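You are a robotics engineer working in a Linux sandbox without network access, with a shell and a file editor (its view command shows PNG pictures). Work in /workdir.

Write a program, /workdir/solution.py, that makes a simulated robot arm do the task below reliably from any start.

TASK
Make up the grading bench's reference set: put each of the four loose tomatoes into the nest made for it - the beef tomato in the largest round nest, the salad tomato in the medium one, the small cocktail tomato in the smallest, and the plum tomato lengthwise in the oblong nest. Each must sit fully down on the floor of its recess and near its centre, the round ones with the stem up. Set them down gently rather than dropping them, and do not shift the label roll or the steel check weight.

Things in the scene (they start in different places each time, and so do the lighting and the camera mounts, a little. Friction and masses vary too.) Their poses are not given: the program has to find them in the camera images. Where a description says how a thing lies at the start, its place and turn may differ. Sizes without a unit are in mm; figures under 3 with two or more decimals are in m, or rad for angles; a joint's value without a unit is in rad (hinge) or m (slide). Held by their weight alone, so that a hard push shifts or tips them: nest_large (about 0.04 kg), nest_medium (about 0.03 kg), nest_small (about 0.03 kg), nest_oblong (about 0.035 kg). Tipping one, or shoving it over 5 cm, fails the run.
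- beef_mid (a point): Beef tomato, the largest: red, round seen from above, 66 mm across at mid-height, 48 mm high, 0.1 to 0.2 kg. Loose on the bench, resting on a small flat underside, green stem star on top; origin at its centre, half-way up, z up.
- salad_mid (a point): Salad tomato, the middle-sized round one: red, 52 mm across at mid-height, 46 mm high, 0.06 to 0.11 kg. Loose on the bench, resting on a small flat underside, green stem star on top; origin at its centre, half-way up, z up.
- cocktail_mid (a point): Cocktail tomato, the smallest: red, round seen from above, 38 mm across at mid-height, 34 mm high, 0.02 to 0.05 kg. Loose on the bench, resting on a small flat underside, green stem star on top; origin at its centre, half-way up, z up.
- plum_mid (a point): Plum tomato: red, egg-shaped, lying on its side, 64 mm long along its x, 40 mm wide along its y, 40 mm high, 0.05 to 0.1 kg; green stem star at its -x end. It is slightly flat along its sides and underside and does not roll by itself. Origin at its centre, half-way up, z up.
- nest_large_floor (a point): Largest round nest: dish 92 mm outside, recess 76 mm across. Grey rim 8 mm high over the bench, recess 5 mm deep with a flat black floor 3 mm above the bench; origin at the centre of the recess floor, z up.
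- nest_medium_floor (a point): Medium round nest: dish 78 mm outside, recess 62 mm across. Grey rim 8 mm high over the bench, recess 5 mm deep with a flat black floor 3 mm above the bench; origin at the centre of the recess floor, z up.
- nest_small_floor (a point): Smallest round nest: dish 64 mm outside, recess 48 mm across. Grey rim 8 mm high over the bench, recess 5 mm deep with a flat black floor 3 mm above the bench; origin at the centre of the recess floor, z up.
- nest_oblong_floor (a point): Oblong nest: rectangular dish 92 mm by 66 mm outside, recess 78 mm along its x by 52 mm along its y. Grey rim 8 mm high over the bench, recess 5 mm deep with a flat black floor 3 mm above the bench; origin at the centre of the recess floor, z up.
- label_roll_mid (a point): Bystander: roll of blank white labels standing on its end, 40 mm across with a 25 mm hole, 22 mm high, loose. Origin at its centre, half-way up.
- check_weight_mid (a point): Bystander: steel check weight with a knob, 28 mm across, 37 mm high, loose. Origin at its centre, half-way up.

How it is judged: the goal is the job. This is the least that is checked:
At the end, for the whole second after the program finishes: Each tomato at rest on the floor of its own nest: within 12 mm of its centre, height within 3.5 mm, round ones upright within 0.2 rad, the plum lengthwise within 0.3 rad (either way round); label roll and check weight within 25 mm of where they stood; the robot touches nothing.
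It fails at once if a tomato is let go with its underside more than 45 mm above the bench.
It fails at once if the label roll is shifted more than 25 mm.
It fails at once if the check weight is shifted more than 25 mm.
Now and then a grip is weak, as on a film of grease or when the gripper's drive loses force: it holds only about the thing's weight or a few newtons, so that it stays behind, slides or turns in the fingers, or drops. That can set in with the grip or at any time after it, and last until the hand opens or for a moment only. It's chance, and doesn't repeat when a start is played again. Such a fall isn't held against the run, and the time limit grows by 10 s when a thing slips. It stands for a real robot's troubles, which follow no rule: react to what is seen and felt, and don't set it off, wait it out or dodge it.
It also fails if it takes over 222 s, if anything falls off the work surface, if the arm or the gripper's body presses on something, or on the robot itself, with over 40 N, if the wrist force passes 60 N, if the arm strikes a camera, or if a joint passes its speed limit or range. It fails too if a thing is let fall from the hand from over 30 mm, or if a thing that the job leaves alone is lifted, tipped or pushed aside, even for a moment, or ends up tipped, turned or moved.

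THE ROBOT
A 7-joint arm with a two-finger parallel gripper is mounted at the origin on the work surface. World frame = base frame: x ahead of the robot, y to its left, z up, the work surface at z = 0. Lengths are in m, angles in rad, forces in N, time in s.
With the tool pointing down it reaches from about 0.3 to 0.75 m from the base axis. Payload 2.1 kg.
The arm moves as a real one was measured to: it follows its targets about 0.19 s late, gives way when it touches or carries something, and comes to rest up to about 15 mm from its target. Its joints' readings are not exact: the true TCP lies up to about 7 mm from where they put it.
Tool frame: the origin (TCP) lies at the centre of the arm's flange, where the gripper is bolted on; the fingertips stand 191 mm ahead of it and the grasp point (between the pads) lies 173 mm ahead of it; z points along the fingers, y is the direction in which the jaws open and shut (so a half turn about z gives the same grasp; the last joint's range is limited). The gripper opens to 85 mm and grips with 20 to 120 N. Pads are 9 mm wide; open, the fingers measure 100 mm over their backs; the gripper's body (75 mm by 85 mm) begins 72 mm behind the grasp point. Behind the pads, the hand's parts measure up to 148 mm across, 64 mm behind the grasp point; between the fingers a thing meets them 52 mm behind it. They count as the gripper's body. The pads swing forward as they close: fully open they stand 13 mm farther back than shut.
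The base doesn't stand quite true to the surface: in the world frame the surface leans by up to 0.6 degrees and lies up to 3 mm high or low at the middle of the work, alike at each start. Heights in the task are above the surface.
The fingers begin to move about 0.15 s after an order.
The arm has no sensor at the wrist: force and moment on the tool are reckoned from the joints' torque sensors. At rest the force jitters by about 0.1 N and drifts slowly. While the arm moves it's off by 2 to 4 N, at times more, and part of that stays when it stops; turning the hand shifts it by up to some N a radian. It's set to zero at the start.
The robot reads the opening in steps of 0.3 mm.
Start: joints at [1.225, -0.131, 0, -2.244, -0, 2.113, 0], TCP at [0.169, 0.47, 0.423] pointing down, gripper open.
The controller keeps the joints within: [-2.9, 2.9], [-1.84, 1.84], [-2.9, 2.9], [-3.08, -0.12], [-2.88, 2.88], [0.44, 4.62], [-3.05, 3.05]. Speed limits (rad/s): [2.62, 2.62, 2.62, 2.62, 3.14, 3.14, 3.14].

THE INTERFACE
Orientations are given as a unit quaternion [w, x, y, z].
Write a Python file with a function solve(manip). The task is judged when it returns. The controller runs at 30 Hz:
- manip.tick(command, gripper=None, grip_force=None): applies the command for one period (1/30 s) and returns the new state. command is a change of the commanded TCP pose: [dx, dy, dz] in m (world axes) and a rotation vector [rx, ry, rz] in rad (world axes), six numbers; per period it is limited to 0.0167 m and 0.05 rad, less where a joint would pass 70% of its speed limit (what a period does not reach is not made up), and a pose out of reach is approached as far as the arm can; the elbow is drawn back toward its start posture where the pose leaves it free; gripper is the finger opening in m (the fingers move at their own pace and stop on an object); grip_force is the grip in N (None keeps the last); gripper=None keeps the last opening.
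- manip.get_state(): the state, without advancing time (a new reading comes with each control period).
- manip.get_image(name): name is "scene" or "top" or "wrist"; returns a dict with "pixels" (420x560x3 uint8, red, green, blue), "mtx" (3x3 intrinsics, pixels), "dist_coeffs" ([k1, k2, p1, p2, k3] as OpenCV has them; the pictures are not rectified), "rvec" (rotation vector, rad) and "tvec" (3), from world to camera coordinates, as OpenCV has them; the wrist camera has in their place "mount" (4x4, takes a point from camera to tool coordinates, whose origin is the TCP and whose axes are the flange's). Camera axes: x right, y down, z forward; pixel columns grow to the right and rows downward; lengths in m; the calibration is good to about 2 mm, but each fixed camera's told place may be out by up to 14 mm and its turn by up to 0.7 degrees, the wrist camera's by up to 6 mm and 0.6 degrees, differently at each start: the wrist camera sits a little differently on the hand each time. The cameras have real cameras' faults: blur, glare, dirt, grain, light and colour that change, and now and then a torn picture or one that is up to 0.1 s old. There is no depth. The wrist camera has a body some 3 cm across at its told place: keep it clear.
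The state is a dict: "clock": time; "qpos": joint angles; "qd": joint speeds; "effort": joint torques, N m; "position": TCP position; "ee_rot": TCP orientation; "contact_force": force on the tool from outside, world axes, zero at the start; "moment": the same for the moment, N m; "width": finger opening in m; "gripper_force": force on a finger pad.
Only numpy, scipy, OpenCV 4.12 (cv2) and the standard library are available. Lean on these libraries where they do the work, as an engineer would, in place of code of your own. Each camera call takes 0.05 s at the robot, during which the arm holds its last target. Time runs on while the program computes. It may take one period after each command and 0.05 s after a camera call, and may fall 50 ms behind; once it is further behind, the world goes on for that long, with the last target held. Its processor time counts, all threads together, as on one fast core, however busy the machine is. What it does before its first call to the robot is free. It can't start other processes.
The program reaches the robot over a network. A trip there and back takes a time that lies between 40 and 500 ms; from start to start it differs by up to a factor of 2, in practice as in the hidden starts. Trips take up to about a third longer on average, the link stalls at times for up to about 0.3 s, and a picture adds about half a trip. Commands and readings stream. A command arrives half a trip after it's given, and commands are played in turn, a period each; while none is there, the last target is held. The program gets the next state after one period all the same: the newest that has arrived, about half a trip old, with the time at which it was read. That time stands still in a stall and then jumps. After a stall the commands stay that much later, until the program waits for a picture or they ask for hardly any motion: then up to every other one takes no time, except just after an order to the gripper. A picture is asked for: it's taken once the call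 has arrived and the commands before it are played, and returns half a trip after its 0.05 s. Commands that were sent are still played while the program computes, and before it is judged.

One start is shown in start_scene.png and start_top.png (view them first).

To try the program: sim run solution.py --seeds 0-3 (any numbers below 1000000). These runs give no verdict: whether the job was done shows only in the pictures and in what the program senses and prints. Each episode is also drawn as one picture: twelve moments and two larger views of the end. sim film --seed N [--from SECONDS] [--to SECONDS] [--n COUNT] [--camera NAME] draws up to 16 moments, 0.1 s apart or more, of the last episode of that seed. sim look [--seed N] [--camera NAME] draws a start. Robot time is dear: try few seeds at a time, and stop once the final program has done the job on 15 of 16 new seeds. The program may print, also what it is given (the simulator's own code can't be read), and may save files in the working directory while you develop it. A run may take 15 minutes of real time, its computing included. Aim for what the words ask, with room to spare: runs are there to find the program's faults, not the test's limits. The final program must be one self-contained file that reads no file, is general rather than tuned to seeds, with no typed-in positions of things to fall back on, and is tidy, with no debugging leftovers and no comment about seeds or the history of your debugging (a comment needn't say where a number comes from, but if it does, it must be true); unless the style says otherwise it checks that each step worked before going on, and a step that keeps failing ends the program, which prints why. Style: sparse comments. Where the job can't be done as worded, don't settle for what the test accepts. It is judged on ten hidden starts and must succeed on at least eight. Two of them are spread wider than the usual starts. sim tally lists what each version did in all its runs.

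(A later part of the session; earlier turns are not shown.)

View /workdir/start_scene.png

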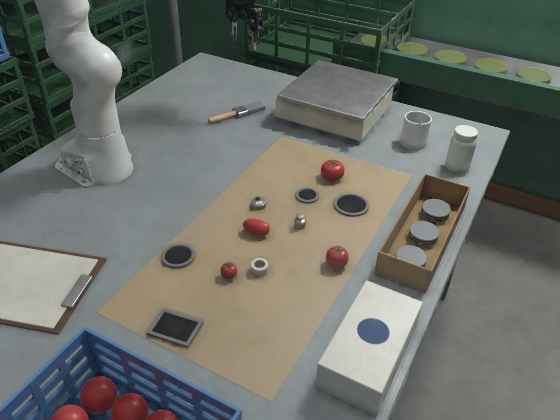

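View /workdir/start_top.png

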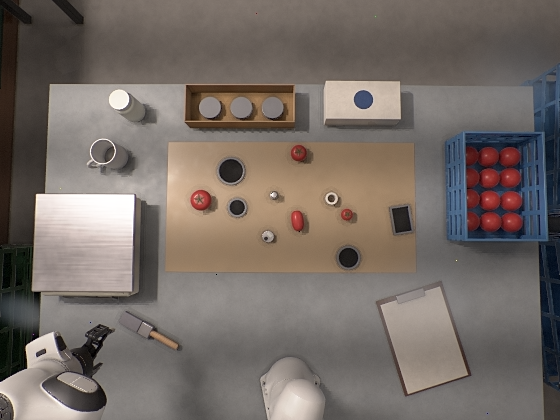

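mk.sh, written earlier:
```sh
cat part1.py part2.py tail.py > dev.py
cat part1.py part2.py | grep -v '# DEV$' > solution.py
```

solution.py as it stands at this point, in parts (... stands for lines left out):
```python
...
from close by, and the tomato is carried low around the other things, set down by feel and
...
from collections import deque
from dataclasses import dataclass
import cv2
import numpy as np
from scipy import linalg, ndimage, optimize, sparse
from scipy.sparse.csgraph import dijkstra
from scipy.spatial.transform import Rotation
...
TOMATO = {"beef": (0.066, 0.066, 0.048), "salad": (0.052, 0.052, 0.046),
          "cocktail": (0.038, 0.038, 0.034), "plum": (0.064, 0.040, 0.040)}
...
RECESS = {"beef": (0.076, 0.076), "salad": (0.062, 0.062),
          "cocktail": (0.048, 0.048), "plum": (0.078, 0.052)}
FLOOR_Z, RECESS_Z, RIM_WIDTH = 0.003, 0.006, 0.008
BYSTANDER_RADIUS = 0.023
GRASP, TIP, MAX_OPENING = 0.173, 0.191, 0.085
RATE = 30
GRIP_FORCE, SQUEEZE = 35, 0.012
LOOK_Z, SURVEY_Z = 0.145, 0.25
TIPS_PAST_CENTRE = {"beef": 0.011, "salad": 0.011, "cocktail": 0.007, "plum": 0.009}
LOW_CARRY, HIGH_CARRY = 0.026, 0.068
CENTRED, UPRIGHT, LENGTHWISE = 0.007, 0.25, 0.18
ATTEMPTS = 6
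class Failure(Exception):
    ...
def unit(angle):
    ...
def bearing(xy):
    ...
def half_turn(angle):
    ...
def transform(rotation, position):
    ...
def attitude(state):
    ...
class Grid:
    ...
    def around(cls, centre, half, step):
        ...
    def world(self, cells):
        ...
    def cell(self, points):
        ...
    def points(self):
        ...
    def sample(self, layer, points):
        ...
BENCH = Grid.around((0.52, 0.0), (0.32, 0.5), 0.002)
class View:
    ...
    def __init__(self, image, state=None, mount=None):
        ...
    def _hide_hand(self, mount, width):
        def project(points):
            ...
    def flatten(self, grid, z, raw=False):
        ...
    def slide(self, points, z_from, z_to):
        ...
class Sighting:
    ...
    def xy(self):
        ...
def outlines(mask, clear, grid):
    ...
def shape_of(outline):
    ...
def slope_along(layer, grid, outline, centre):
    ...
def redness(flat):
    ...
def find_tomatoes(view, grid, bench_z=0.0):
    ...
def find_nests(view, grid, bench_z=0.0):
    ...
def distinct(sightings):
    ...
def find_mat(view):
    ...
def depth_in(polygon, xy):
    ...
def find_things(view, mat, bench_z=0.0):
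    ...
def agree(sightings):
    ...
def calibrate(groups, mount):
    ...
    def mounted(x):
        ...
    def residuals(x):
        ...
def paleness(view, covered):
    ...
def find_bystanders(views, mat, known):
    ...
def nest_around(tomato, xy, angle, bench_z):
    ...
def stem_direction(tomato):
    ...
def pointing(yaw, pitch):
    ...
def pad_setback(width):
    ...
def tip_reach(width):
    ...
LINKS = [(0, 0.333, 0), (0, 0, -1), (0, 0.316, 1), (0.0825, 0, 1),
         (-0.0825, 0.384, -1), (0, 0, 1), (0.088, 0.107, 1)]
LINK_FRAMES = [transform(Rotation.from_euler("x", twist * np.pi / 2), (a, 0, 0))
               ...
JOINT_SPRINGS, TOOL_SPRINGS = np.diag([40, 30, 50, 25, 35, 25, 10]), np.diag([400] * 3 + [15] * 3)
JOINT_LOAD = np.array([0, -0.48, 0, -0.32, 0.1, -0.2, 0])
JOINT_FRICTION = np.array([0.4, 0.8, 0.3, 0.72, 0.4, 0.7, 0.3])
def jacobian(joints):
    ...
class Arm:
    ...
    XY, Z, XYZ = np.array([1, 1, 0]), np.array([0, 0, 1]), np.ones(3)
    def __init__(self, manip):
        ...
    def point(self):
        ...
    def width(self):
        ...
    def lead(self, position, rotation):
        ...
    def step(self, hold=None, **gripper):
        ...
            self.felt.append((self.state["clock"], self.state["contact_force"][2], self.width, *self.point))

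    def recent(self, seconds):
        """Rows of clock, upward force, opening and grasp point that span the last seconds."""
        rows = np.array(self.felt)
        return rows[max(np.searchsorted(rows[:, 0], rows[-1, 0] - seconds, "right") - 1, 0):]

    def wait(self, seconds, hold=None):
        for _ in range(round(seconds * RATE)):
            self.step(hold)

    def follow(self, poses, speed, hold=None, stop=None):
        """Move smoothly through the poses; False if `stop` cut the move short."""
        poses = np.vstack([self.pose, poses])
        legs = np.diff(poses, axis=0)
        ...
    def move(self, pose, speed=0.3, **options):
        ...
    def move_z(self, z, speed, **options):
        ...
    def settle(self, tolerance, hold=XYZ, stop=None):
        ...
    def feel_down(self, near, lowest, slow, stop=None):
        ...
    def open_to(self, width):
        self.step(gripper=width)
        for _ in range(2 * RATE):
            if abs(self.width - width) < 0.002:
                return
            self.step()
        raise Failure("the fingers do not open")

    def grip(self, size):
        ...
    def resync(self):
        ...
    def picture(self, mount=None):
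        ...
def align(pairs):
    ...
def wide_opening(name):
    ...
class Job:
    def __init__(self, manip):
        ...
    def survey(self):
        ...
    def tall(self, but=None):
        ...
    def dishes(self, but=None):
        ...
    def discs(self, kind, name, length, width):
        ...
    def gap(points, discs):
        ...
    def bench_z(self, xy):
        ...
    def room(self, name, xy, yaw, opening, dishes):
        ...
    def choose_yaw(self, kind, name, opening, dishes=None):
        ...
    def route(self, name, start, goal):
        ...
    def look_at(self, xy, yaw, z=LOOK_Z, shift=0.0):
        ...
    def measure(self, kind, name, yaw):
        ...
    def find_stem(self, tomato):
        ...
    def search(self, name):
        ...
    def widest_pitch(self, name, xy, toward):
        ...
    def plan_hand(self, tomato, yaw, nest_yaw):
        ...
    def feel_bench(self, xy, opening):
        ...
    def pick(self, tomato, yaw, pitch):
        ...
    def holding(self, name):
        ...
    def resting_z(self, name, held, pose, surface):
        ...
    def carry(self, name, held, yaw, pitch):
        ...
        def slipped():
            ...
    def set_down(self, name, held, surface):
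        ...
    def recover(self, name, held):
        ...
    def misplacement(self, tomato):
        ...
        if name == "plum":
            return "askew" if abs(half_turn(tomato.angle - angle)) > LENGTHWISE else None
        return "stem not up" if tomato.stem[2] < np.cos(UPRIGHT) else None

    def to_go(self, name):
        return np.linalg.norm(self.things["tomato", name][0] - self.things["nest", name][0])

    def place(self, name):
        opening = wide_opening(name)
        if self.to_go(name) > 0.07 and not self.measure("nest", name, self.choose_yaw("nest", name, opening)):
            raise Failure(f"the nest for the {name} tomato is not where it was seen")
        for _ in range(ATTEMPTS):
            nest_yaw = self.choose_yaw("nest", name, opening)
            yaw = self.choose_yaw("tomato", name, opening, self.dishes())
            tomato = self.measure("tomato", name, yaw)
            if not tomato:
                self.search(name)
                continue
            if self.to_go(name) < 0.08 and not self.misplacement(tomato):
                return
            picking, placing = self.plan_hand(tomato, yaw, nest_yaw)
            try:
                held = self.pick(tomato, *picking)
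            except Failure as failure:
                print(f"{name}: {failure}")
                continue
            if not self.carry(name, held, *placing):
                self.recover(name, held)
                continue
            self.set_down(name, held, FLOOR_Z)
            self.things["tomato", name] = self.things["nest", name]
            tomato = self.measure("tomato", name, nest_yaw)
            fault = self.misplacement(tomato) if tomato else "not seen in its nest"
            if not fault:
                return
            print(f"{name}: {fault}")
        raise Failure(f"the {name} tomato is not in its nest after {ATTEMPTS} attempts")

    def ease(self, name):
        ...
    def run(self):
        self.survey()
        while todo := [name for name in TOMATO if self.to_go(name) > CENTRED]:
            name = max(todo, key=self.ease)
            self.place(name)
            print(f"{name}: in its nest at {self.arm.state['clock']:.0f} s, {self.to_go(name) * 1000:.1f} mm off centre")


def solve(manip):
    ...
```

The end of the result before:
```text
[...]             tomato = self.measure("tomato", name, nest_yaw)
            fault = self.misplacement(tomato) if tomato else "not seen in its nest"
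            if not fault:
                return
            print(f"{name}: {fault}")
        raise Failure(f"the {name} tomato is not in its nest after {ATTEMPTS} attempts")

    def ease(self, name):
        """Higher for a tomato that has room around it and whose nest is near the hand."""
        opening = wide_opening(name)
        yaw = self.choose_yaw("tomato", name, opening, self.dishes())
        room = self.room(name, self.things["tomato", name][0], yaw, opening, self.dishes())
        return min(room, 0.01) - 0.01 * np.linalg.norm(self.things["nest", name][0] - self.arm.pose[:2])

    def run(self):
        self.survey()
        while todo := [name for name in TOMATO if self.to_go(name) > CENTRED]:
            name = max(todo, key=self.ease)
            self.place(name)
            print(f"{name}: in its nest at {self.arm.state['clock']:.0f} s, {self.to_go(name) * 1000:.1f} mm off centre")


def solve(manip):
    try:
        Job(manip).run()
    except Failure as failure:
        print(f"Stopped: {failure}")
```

```bash
cd /workdir; python3 - <<'E'
s=open('part2.py').read()
s=s.replace('''    def wait(self, seconds, hold=None):
        for _ in range(round(seconds * RATE)):
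            self.step(hold)''','''    def wait(self, seconds):
        for _ in range(round(seconds * RATE)):
            self.step()''')
s=s.replace("for _ in range(2 * RATE):\n            if abs","for _ in range(3 * RATE):\n            if abs")
s=s.replace('''    def place(self''','''    def covers_nest(self, name):
        return self.to_go(name) < (TOMATO[name][1] + RECESS[name][1]) / 2 + 0.005

    def place(self''')
s=s.replace("if self.to_go(name) > 0.07 and not self.measure(\"nest\", name, self.choose_yaw(\"nest\", name, opening)):","if not (self.covers_nest(name) or self.measure(\"nest\", name, self.choose_yaw(\"nest\", name, opening))):")
s=s.replace("if self.to_go(name) < 0.08 and not","if self.covers_nest(name) and not")
s=s.replace('''            print(f"{name}: in its nest at {self.arm.state['clock']:.0f} s, {self.to_go(name) * 1000:.1f} mm off centre")''','''            print(f"{name}: in its nest at {self.arm.state['clock']:.0f} s, "
                  f"{self.to_go(name) * 1000:.1f} mm off centre")''')
open('part2.py','w').write(s)
E
sh mk.sh; md5sum solution.py; sim run solution.py --seeds 500-507 | tee d/f1.txt
```

```text
b2a39761f03bb4a2d7e297cbd9c8e932  solution.py
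seed 500: ran (113.45 s, 0.26 s of it while the program computed)
  peaks (forces smoothed over 0.04 s; joint_speed as a share of its limit): {'wrist_N': 7.35, 'joint_speed': 0.52}
  printed:
    cocktail: in its nest at 37 s, 1.7 mm off centre
    salad: in its nest at 61 s, 1.2 mm off centre
    beef: in its nest at 88 s, 2.2 mm off centre
    plum: in its nest at 112 s, 1.9 mm off centre
seed 501: ran (124.36 s, 0.17 s of it while the program computed)
  peaks (forces smoothed over 0.04 s; joint_speed as a share of its limit): {'wrist_N': 8.94, 'joint_speed': 0.45}
  printed:
    plum: in its nest at 39 s, 3.4 mm off centre
    cocktail: in its nest at 65 s, 3.0 mm off centre
    salad: in its nest at 93 s, 3.1 mm off centre
    beef: in its nest at 123 s, 1.4 mm off centre
seed 502: ran (136.37 s, 0.17 s of it while the program computed)
  peaks (forces smoothed over 0.04 s; joint_speed as a share of its limit): {'wrist_N': 10.8, 'joint_speed': 0.41}
  printed:
    cocktail: in its nest at 41 s, 4.6 mm off centre
    beef: in its nest at 74 s, 1.4 mm off centre
    plum: in its nest at 104 s, 3.5 mm off centre
    salad: in its nest at 135 s, 1.9 mm off centre
seed 503: ran (135.55 s, 0.28 s of it while the program computed)
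  peaks (forces smoothed over 0.04 s; joint_speed as a share of its limit): {'wrist_N': 12.89, 'joint_speed': 0.47}
  printed:
    beef: slipped at 26 s
    beef: in its nest at 52 s, 0.9 mm off centre
    plum: in its nest at 80 s, 2.1 mm off centre
    cocktail: in its nest at 103 s, 1.8 mm off centre
    salad: in its nest at 134 s, 1.8 mm off centre
seed 504: ran (127.29 s, 0.16 s of it while the program computed)
  peaks (forces smoothed over 0.04 s; joint_speed as a share of its limit): {'wrist_N': 9.17, 'joint_speed': 0.44}
  printed:
    beef: in its nest at 38 s, 2.3 mm off centre
    salad: in its nest at 67 s, 2.0 mm off centre
    cocktail: in its nest at 97 s, 2.2 mm off centre
    plum: in its nest at 125 s, 2.3 mm off centre
seed 505: ran (128.49 s, 0.21 s of it while the program computed)
  peaks (forces smoothed over 0.04 s; joint_speed as a share of its limit): {'wrist_N': 9.66, 'joint_speed': 0.49}
  printed:
    salad: in its nest at 42 s, 1.1 mm off centre
    plum: in its nest at 70 s, 5.9 mm off centre
    beef: in its nest at 97 s, 3.4 mm off centre
    cocktail: in its nest at 127 s, 2.2 mm off centre
seed 506: ran (126.82 s, 0.19 s of it while the program computed)
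  peaks (forces smoothed over 0.04 s; joint_speed as a share of its limit): {'wrist_N': 8.92, 'joint_speed': 0.51}
  printed:
    cocktail: in its nest at 38 s, 3.9 mm off centre
    beef: in its nest at 64 s, 3.6 mm off centre
    plum: in its nest at 97 s, 3.5 mm off centre
    salad: in its nest at 125 s, 1.1 mm off centre
seed 507: ran (121.36 s, 0.17 s of it while the program computed)
  peaks (forces smoothed over 0.04 s; joint_speed as a share of its limit): {'wrist_N': 9.87, 'joint_speed': 0.47}
  printed:
    salad: in its nest at 39 s, 2.6 mm off centre
    cocktail: in its nest at 65 s, 4.1 mm off centre
    beef: in its nest at 94 s, 0.5 mm off centre
    plum: in its nest at 120 s, 3.2 mm off centre
seed 500 drawn, picture: /workdir/pics/film_47_500.png
seed 501 drawn, picture: /workdir/pics/film_47_501.png
seed 502 drawn, picture: /workdir/pics/film_47_502.png
seed 503 drawn, picture: /workdir/pics/film_47_503.png
seed 504 drawn, picture: /workdir/pics/film_47_504.png
seed 505 drawn, picture: /workdir/pics/film_47_505.png
seed 506 drawn, picture: /workdir/pics/film_47_506.png
seed 507 drawn, picture: /workdir/pics/film_47_507.png
8 run
```

```bash
cd /workdir; sim run solution.py --seeds 508-515 | tee d/f2.txt | grep -v drawn
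cat > ends.py <<'E'
import cv2,numpy as np,glob,subprocess,sys,os
rows=[]
for s in range(int(sys.argv[1]),int(sys.argv[2])+1):
    f=cv2.imread(sorted(glob.glob(f'pics/film_*_{s}.png'),key=os.path.getmtime)[-1])
    p=subprocess.run(f'sim look --seed {s} --camera top',shell=True,capture_output=True,text=True).stdout.split()[-1]
    a=cv2.resize(cv2.imread(p),(600,450))[135:315,150:470]; b=f[675:,600:][135:315,150:470]; w=f[675:,:600][80:260,230:410]
    r=cv2.resize(np.hstack([a,b,w]),None,fx=1.2,fy=1.2,interpolation=cv2.INTER_CUBIC); cv2.putText(r,str(s),(2,16),0,.6,(0,255,255),2); rows.append(r)
cv2.imwrite(sys.argv[3],np.vstack([np.hstack(rows[i:i+2]) for i in range(0,len(rows),2)]))
E
python3 ends.py 500 507 d/v.png; python3 ends.py 508 515 d/v2.png
```

View /workdir/d/v.png

View /workdir/d/v2.png

```text
seed 508: ran (119.75 s, 0.2 s of it while the program computed)
  peaks (forces smoothed over 0.04 s; joint_speed as a share of its limit): {'wrist_N': 8.67, 'joint_speed': 0.45}
  printed:
    salad: in its nest at 41 s, 3.8 mm off centre
    beef: in its nest at 66 s, 1.5 mm off centre
    cocktail: in its nest at 92 s, 4.0 mm off centre
    plum: in its nest at 118 s, 2.8 mm off centre
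seed 509: ran (113.35 s, 0.17 s of it while the program computed)
  peaks (forces smoothed over 0.04 s; joint_speed as a share of its limit): {'wrist_N': 9.84, 'joint_speed': 0.49}
  printed:
    salad: in its nest at 36 s, 3.1 mm off centre
    plum: in its nest at 60 s, 2.5 mm off centre
    beef: in its nest at 87 s, 2.5 mm off centre
    cocktail: in its nest at 112 s, 1.0 mm off centre
seed 510: ran (128.2 s, 0.23 s of it while the program computed)
  peaks (forces smoothed over 0.04 s; joint_speed as a share of its limit): {'wrist_N': 7.71, 'joint_speed': 0.58}
  printed:
    plum: in its nest at 45 s, 3.8 mm off centre
    cocktail: in its nest at 78 s, 3.7 mm off centre
    salad: in its nest at 102 s, 2.4 mm off centre
    beef: in its nest at 127 s, 3.4 mm off centre
seed 511: ran (129.57 s, 0.19 s of it while the program computed)
  peaks (forces smoothed over 0.04 s; joint_speed as a share of its limit): {'wrist_N': 9.89, 'joint_speed': 0.43}
  printed:
    beef: in its nest at 41 s, 1.5 mm off centre
    plum: in its nest at 70 s, 1.3 mm off centre
    salad: in its nest at 100 s, 2.2 mm off centre
    cocktail: in its nest at 128 s, 5.1 mm off centre
seed 512: ran (130.16 s, 0.24 s of it while the program computed)
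  peaks (forces smoothed over 0.04 s; joint_speed as a share of its limit): {'wrist_N': 9.28, 'joint_speed': 0.44}
  printed:
    plum: in its nest at 37 s, 2.6 mm off centre
    beef: in its nest at 68 s, 1.6 mm off centre
    cocktail: in its nest at 98 s, 1.9 mm off centre
    salad: in its nest at 128 s, 1.0 mm off centre
seed 513: ran (122.57 s, 0.23 s of it while the program computed)
  peaks (forces smoothed over 0.04 s; joint_speed as a share of its limit): {'wrist_N': 10.76, 'joint_speed': 0.47}
  printed:
    salad: in its nest at 36 s, 2.4 mm off centre
    cocktail: in its nest at 63 s, 1.0 mm off centre
    plum: in its nest at 94 s, 4.7 mm off centre
    beef: in its nest at 121 s, 2.2 mm off centre
seed 514: ran (130.79 s, 0.17 s of it while the program computed)
  peaks (forces smoothed over 0.04 s; joint_speed as a share of its limit): {'wrist_N': 9.64, 'joint_speed': 0.43}
  printed:
    plum: in its nest at 35 s, 1.4 mm off centre
    cocktail: in its nest at 60 s, 2.5 mm off centre
    beef: slipped at 76 s
    beef: in its nest at 100 s, 0.1 mm off centre
    salad: in its nest at 129 s, 1.7 mm off centre
seed 515: ran (132.25 s, 0.19 s of it while the program computed)
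  peaks (forces smoothed over 0.04 s; joint_speed as a share of its limit): {'wrist_N': 8.69, 'joint_speed': 0.45}
  printed:
    cocktail: poor grip, 9 N at 36 mm
    cocktail: in its nest at 50 s, 2.3 mm off centre
    beef: in its nest at 81 s, 0.2 mm off centre
    plum: in its nest at 106 s, 3.0 mm off centre
    salad: in its nest at 130 s, 1.0 mm off centre
8 run
```

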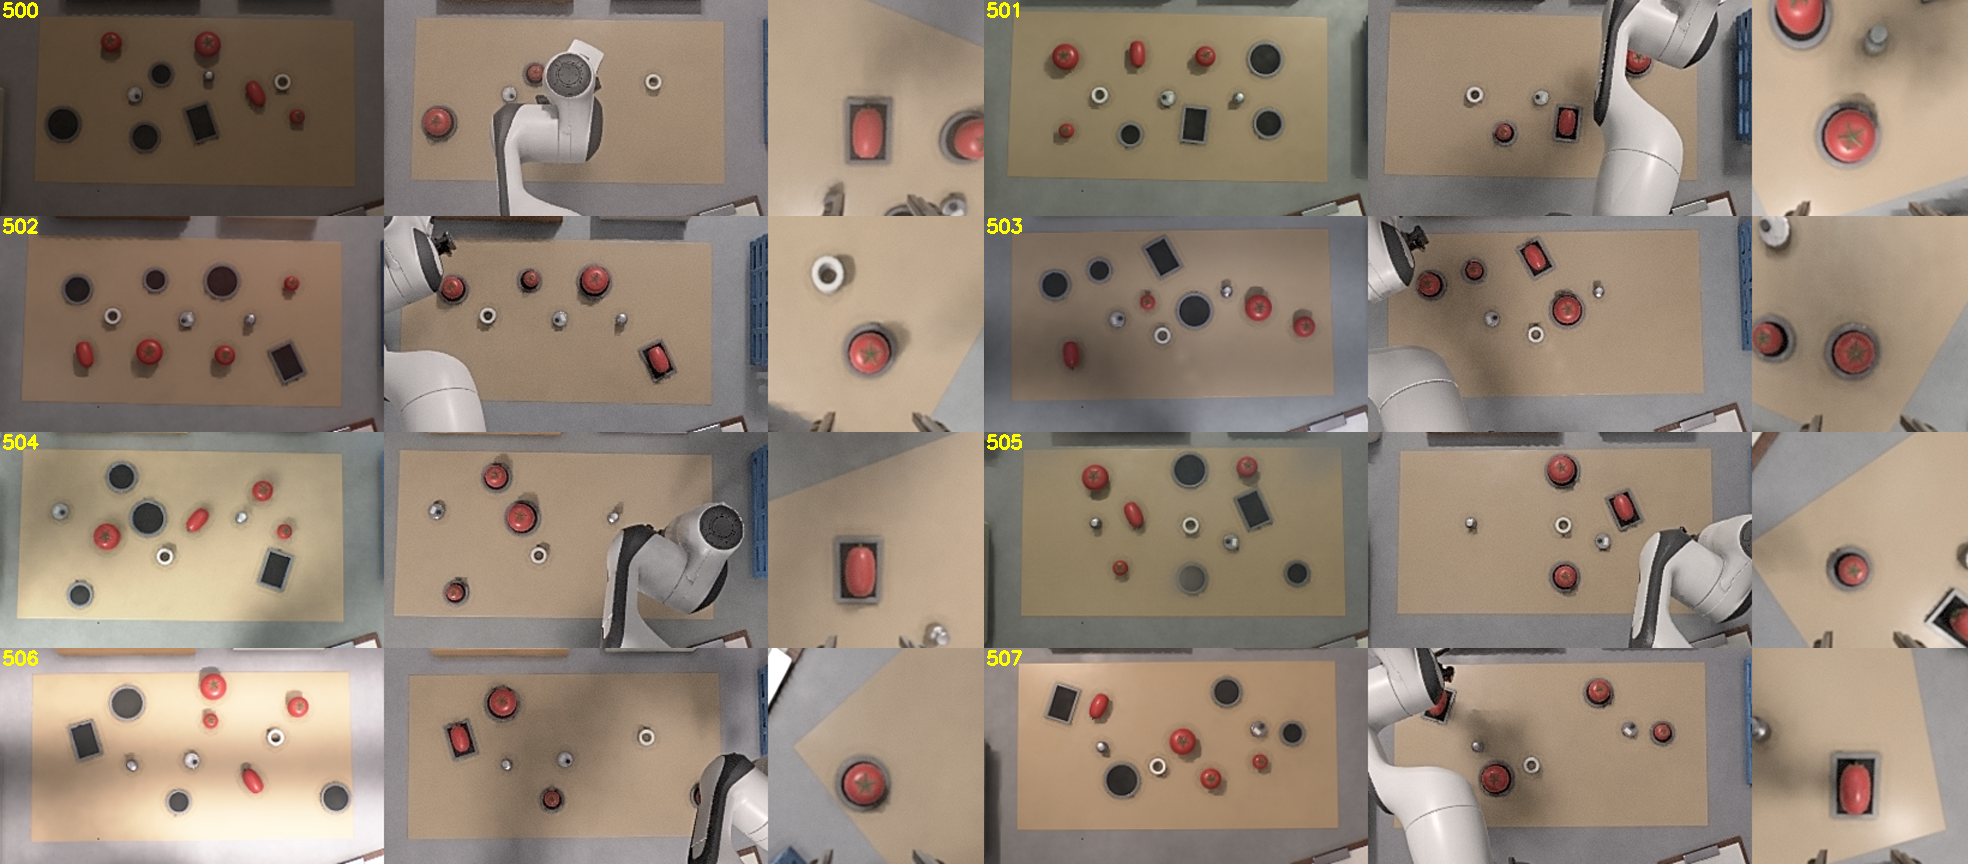

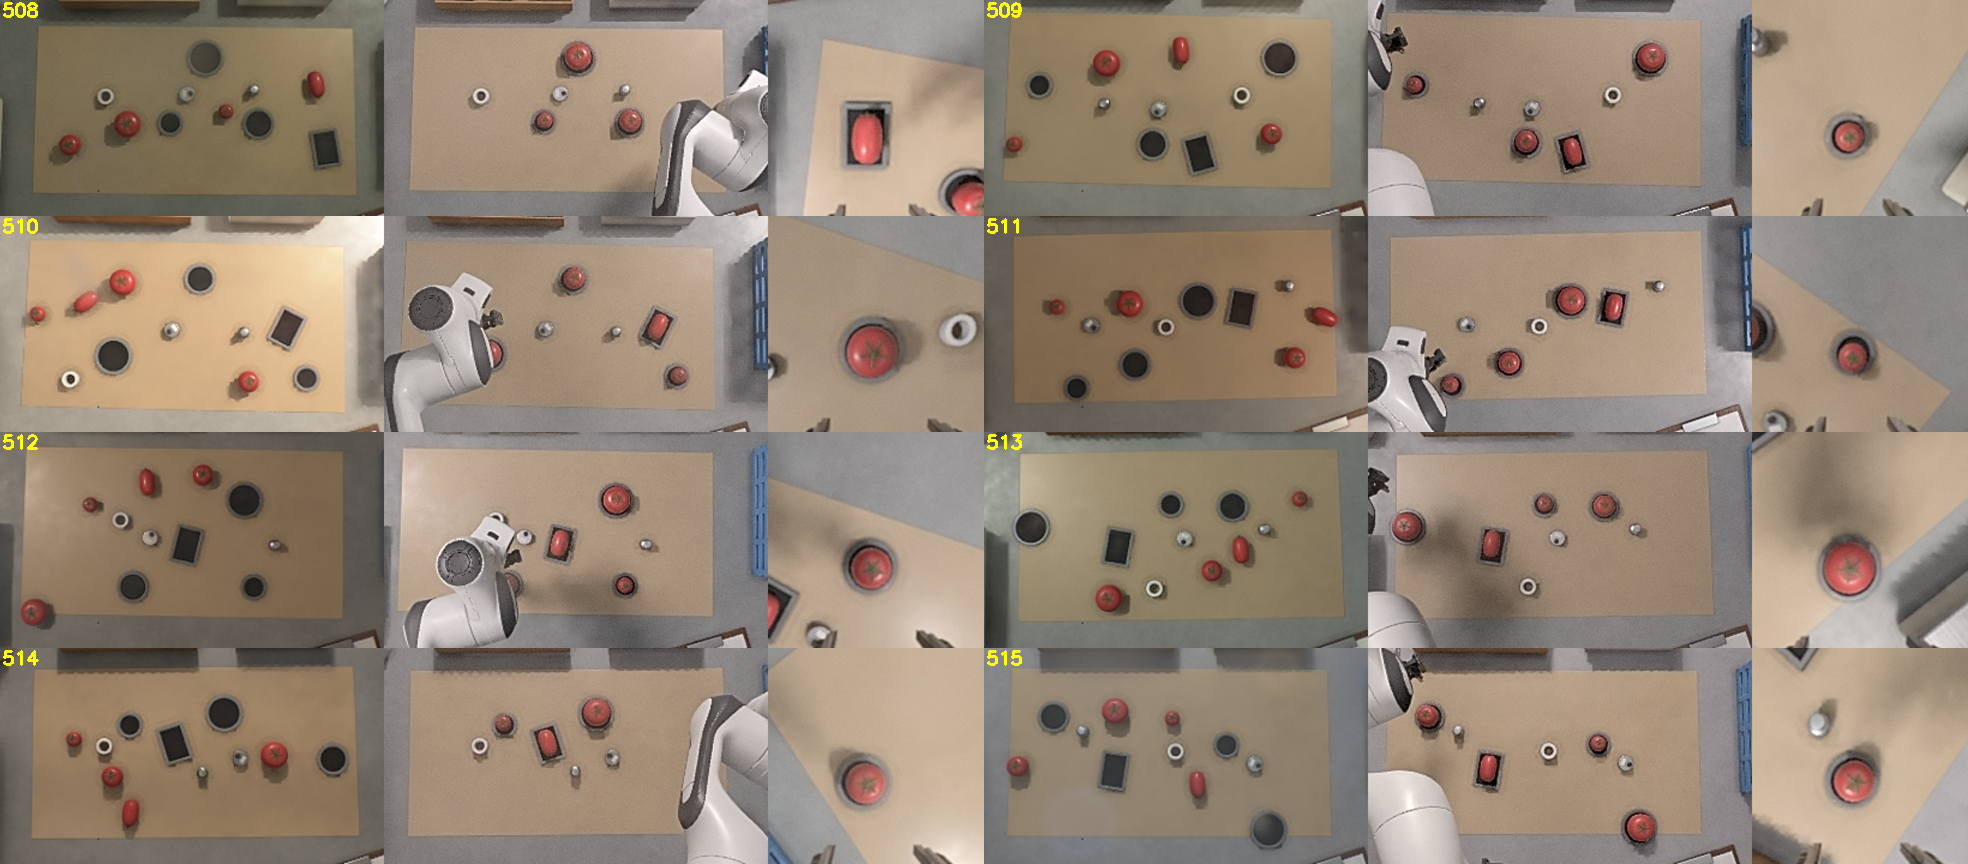

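```bash
cd /workdir; a=$(sim film --seed 514 --from 73.5 --to 78 --n 8 --camera wrist | awk '{print $NF}' | tail -1); b=$(sim film --seed 503 --from 24 --to 28 --n 8 --camera wrist | awk '{print $NF}'| tail -1); python3 -c "
import cv2,numpy as np
cv2.imwrite('d/v.png',np.vstack([cv2.imread('$a'),cv2.imread('$b')]))"; sim tally; md5sum solution.py; mkdir -p dev; mv part?.py tail.py dev.py x.py exp?.py t?.py fr*.py lg.py mont.py ends.py probe*.py mk.sh lk dev/; rm -rf __pycache__; ls
```

View /workdir/d/v.png

```text
versions 1-1: 1 runs
version 2, probe.py: 1 runs, on seeds 0; peak wrist force 10 N, highest fall 0 mm, largest shift of a thing to be left alone 0 mm
version 3, probe2.py: 16 runs, on seeds 0-15; peak wrist force 0 N, highest fall 0 mm, largest shift of a thing to be left alone 0 mm
version 4, probe.py: 6 runs, on seeds 0-2,6,9,11; peak wrist force 1 N, highest fall 0 mm, largest shift of a thing to be left alone 0 mm
version 5, dev.py: 1 runs, on seeds 2; peak wrist force 12 N, highest fall 16 mm, largest shift of a thing to be left alone 0 mm
version 6, dev.py: 2 runs, on seeds 0-1; peak wrist force 13 N, highest fall 0 mm, largest shift of a thing to be left alone 0 mm
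version 7, x.py: 1 runs, on seeds 7; peak wrist force 6 N, highest fall 0 mm, largest shift of a thing to be left alone 0 mm
version 8, x.py: 1 runs, on seeds 7; peak wrist force 6 N, highest fall 0 mm, largest shift of a thing to be left alone 0 mm
version 9, x.py: 1 runs, on seeds 10; peak wrist force 14 N, highest fall 16 mm, largest shift of a thing to be left alone 0 mm
version 10, dev.py: 4 runs, on seeds 20-23; peak wrist force 12 N, highest fall 6 mm, largest shift of a thing to be left alone 0 mm
version 11, dev.py: 4 runs, on seeds 115,124,136,141; peak wrist force 12 N, highest fall 0 mm, largest shift of a thing to be left alone 0 mm
version 12, x.py: 1 runs, on seeds 103; peak wrist force 8 N, highest fall 0 mm, largest shift of a thing to be left alone 0 mm
version 13, solution.py as it stands: 16 runs, on seeds 500-515; peak wrist force 13 N, highest fall 0 mm, largest shift of a thing to be left alone 0 mm
b2a39761f03bb4a2d7e297cbd9c8e932  solution.py
d
dev
pics
solution.py
start_scene.png
start_top.png
```

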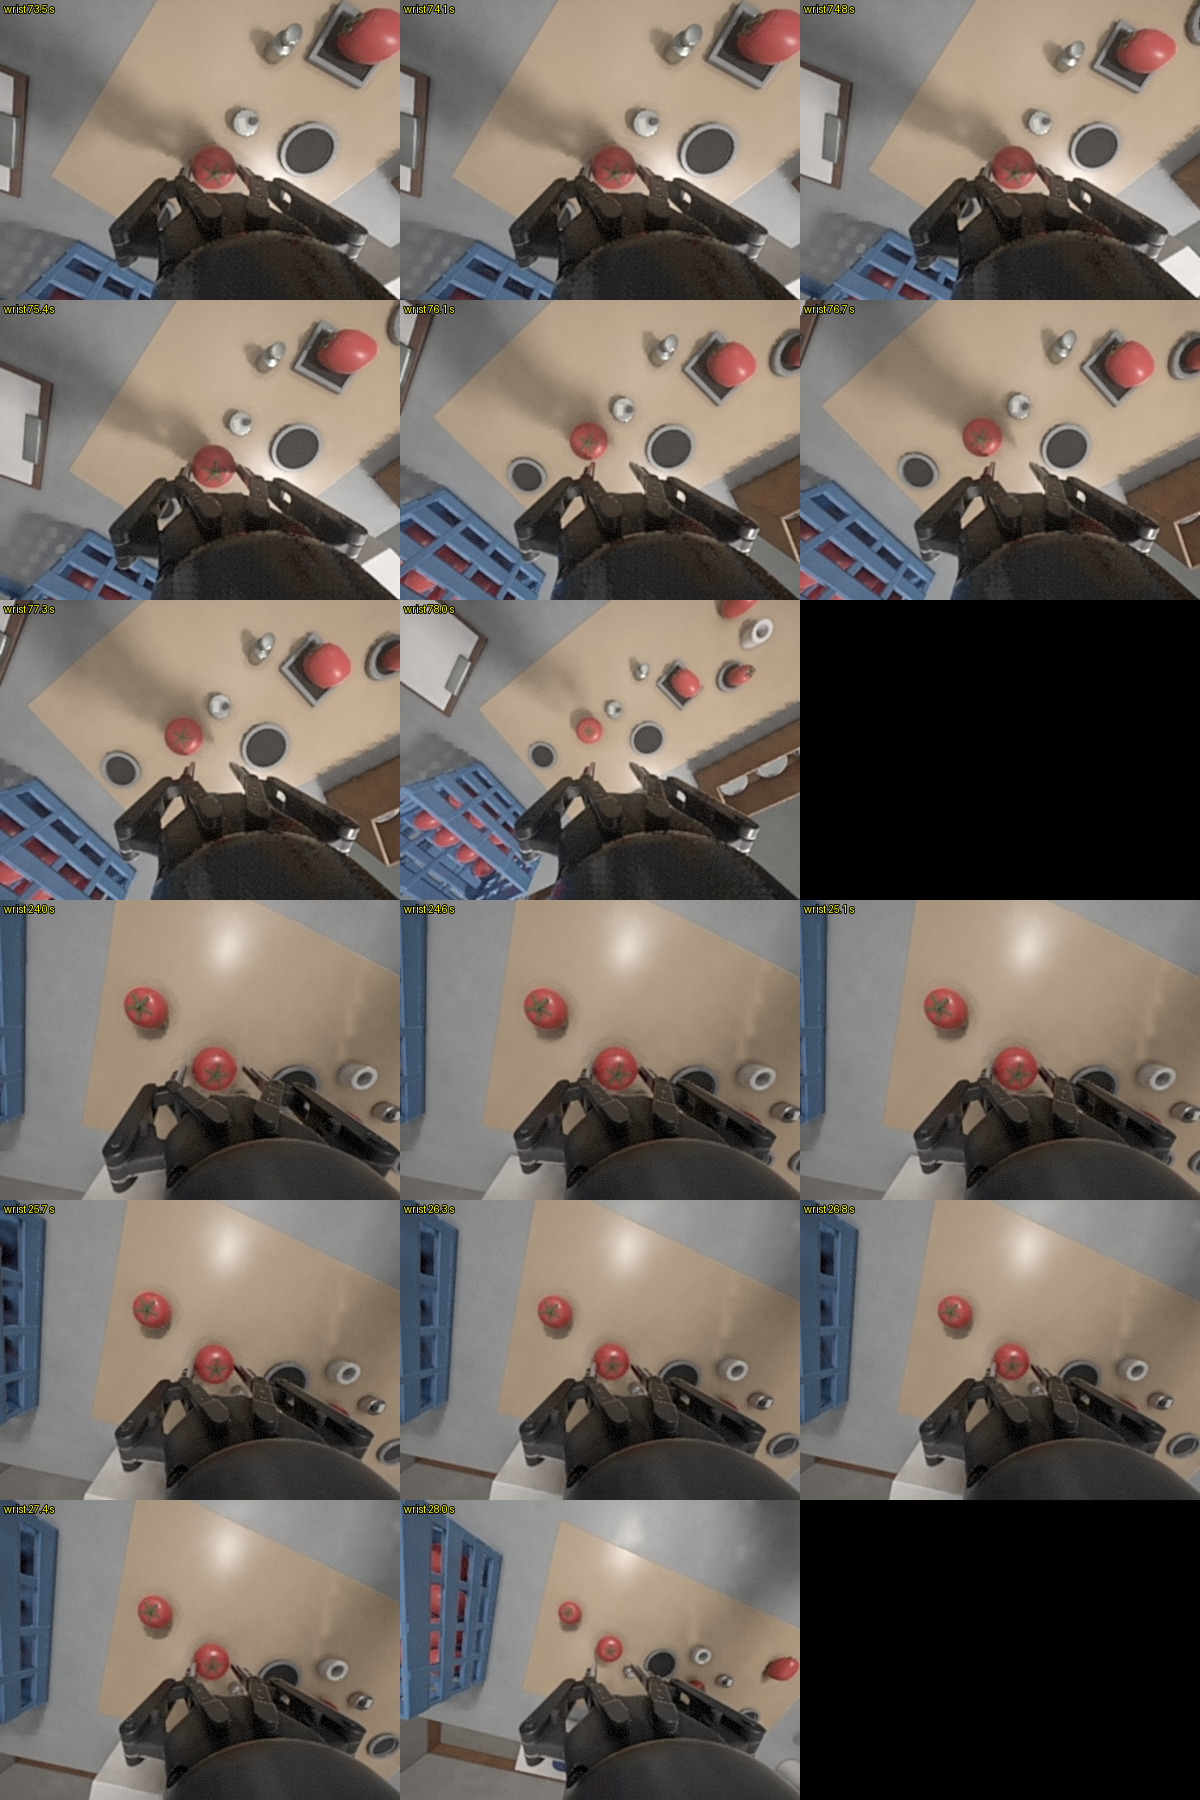

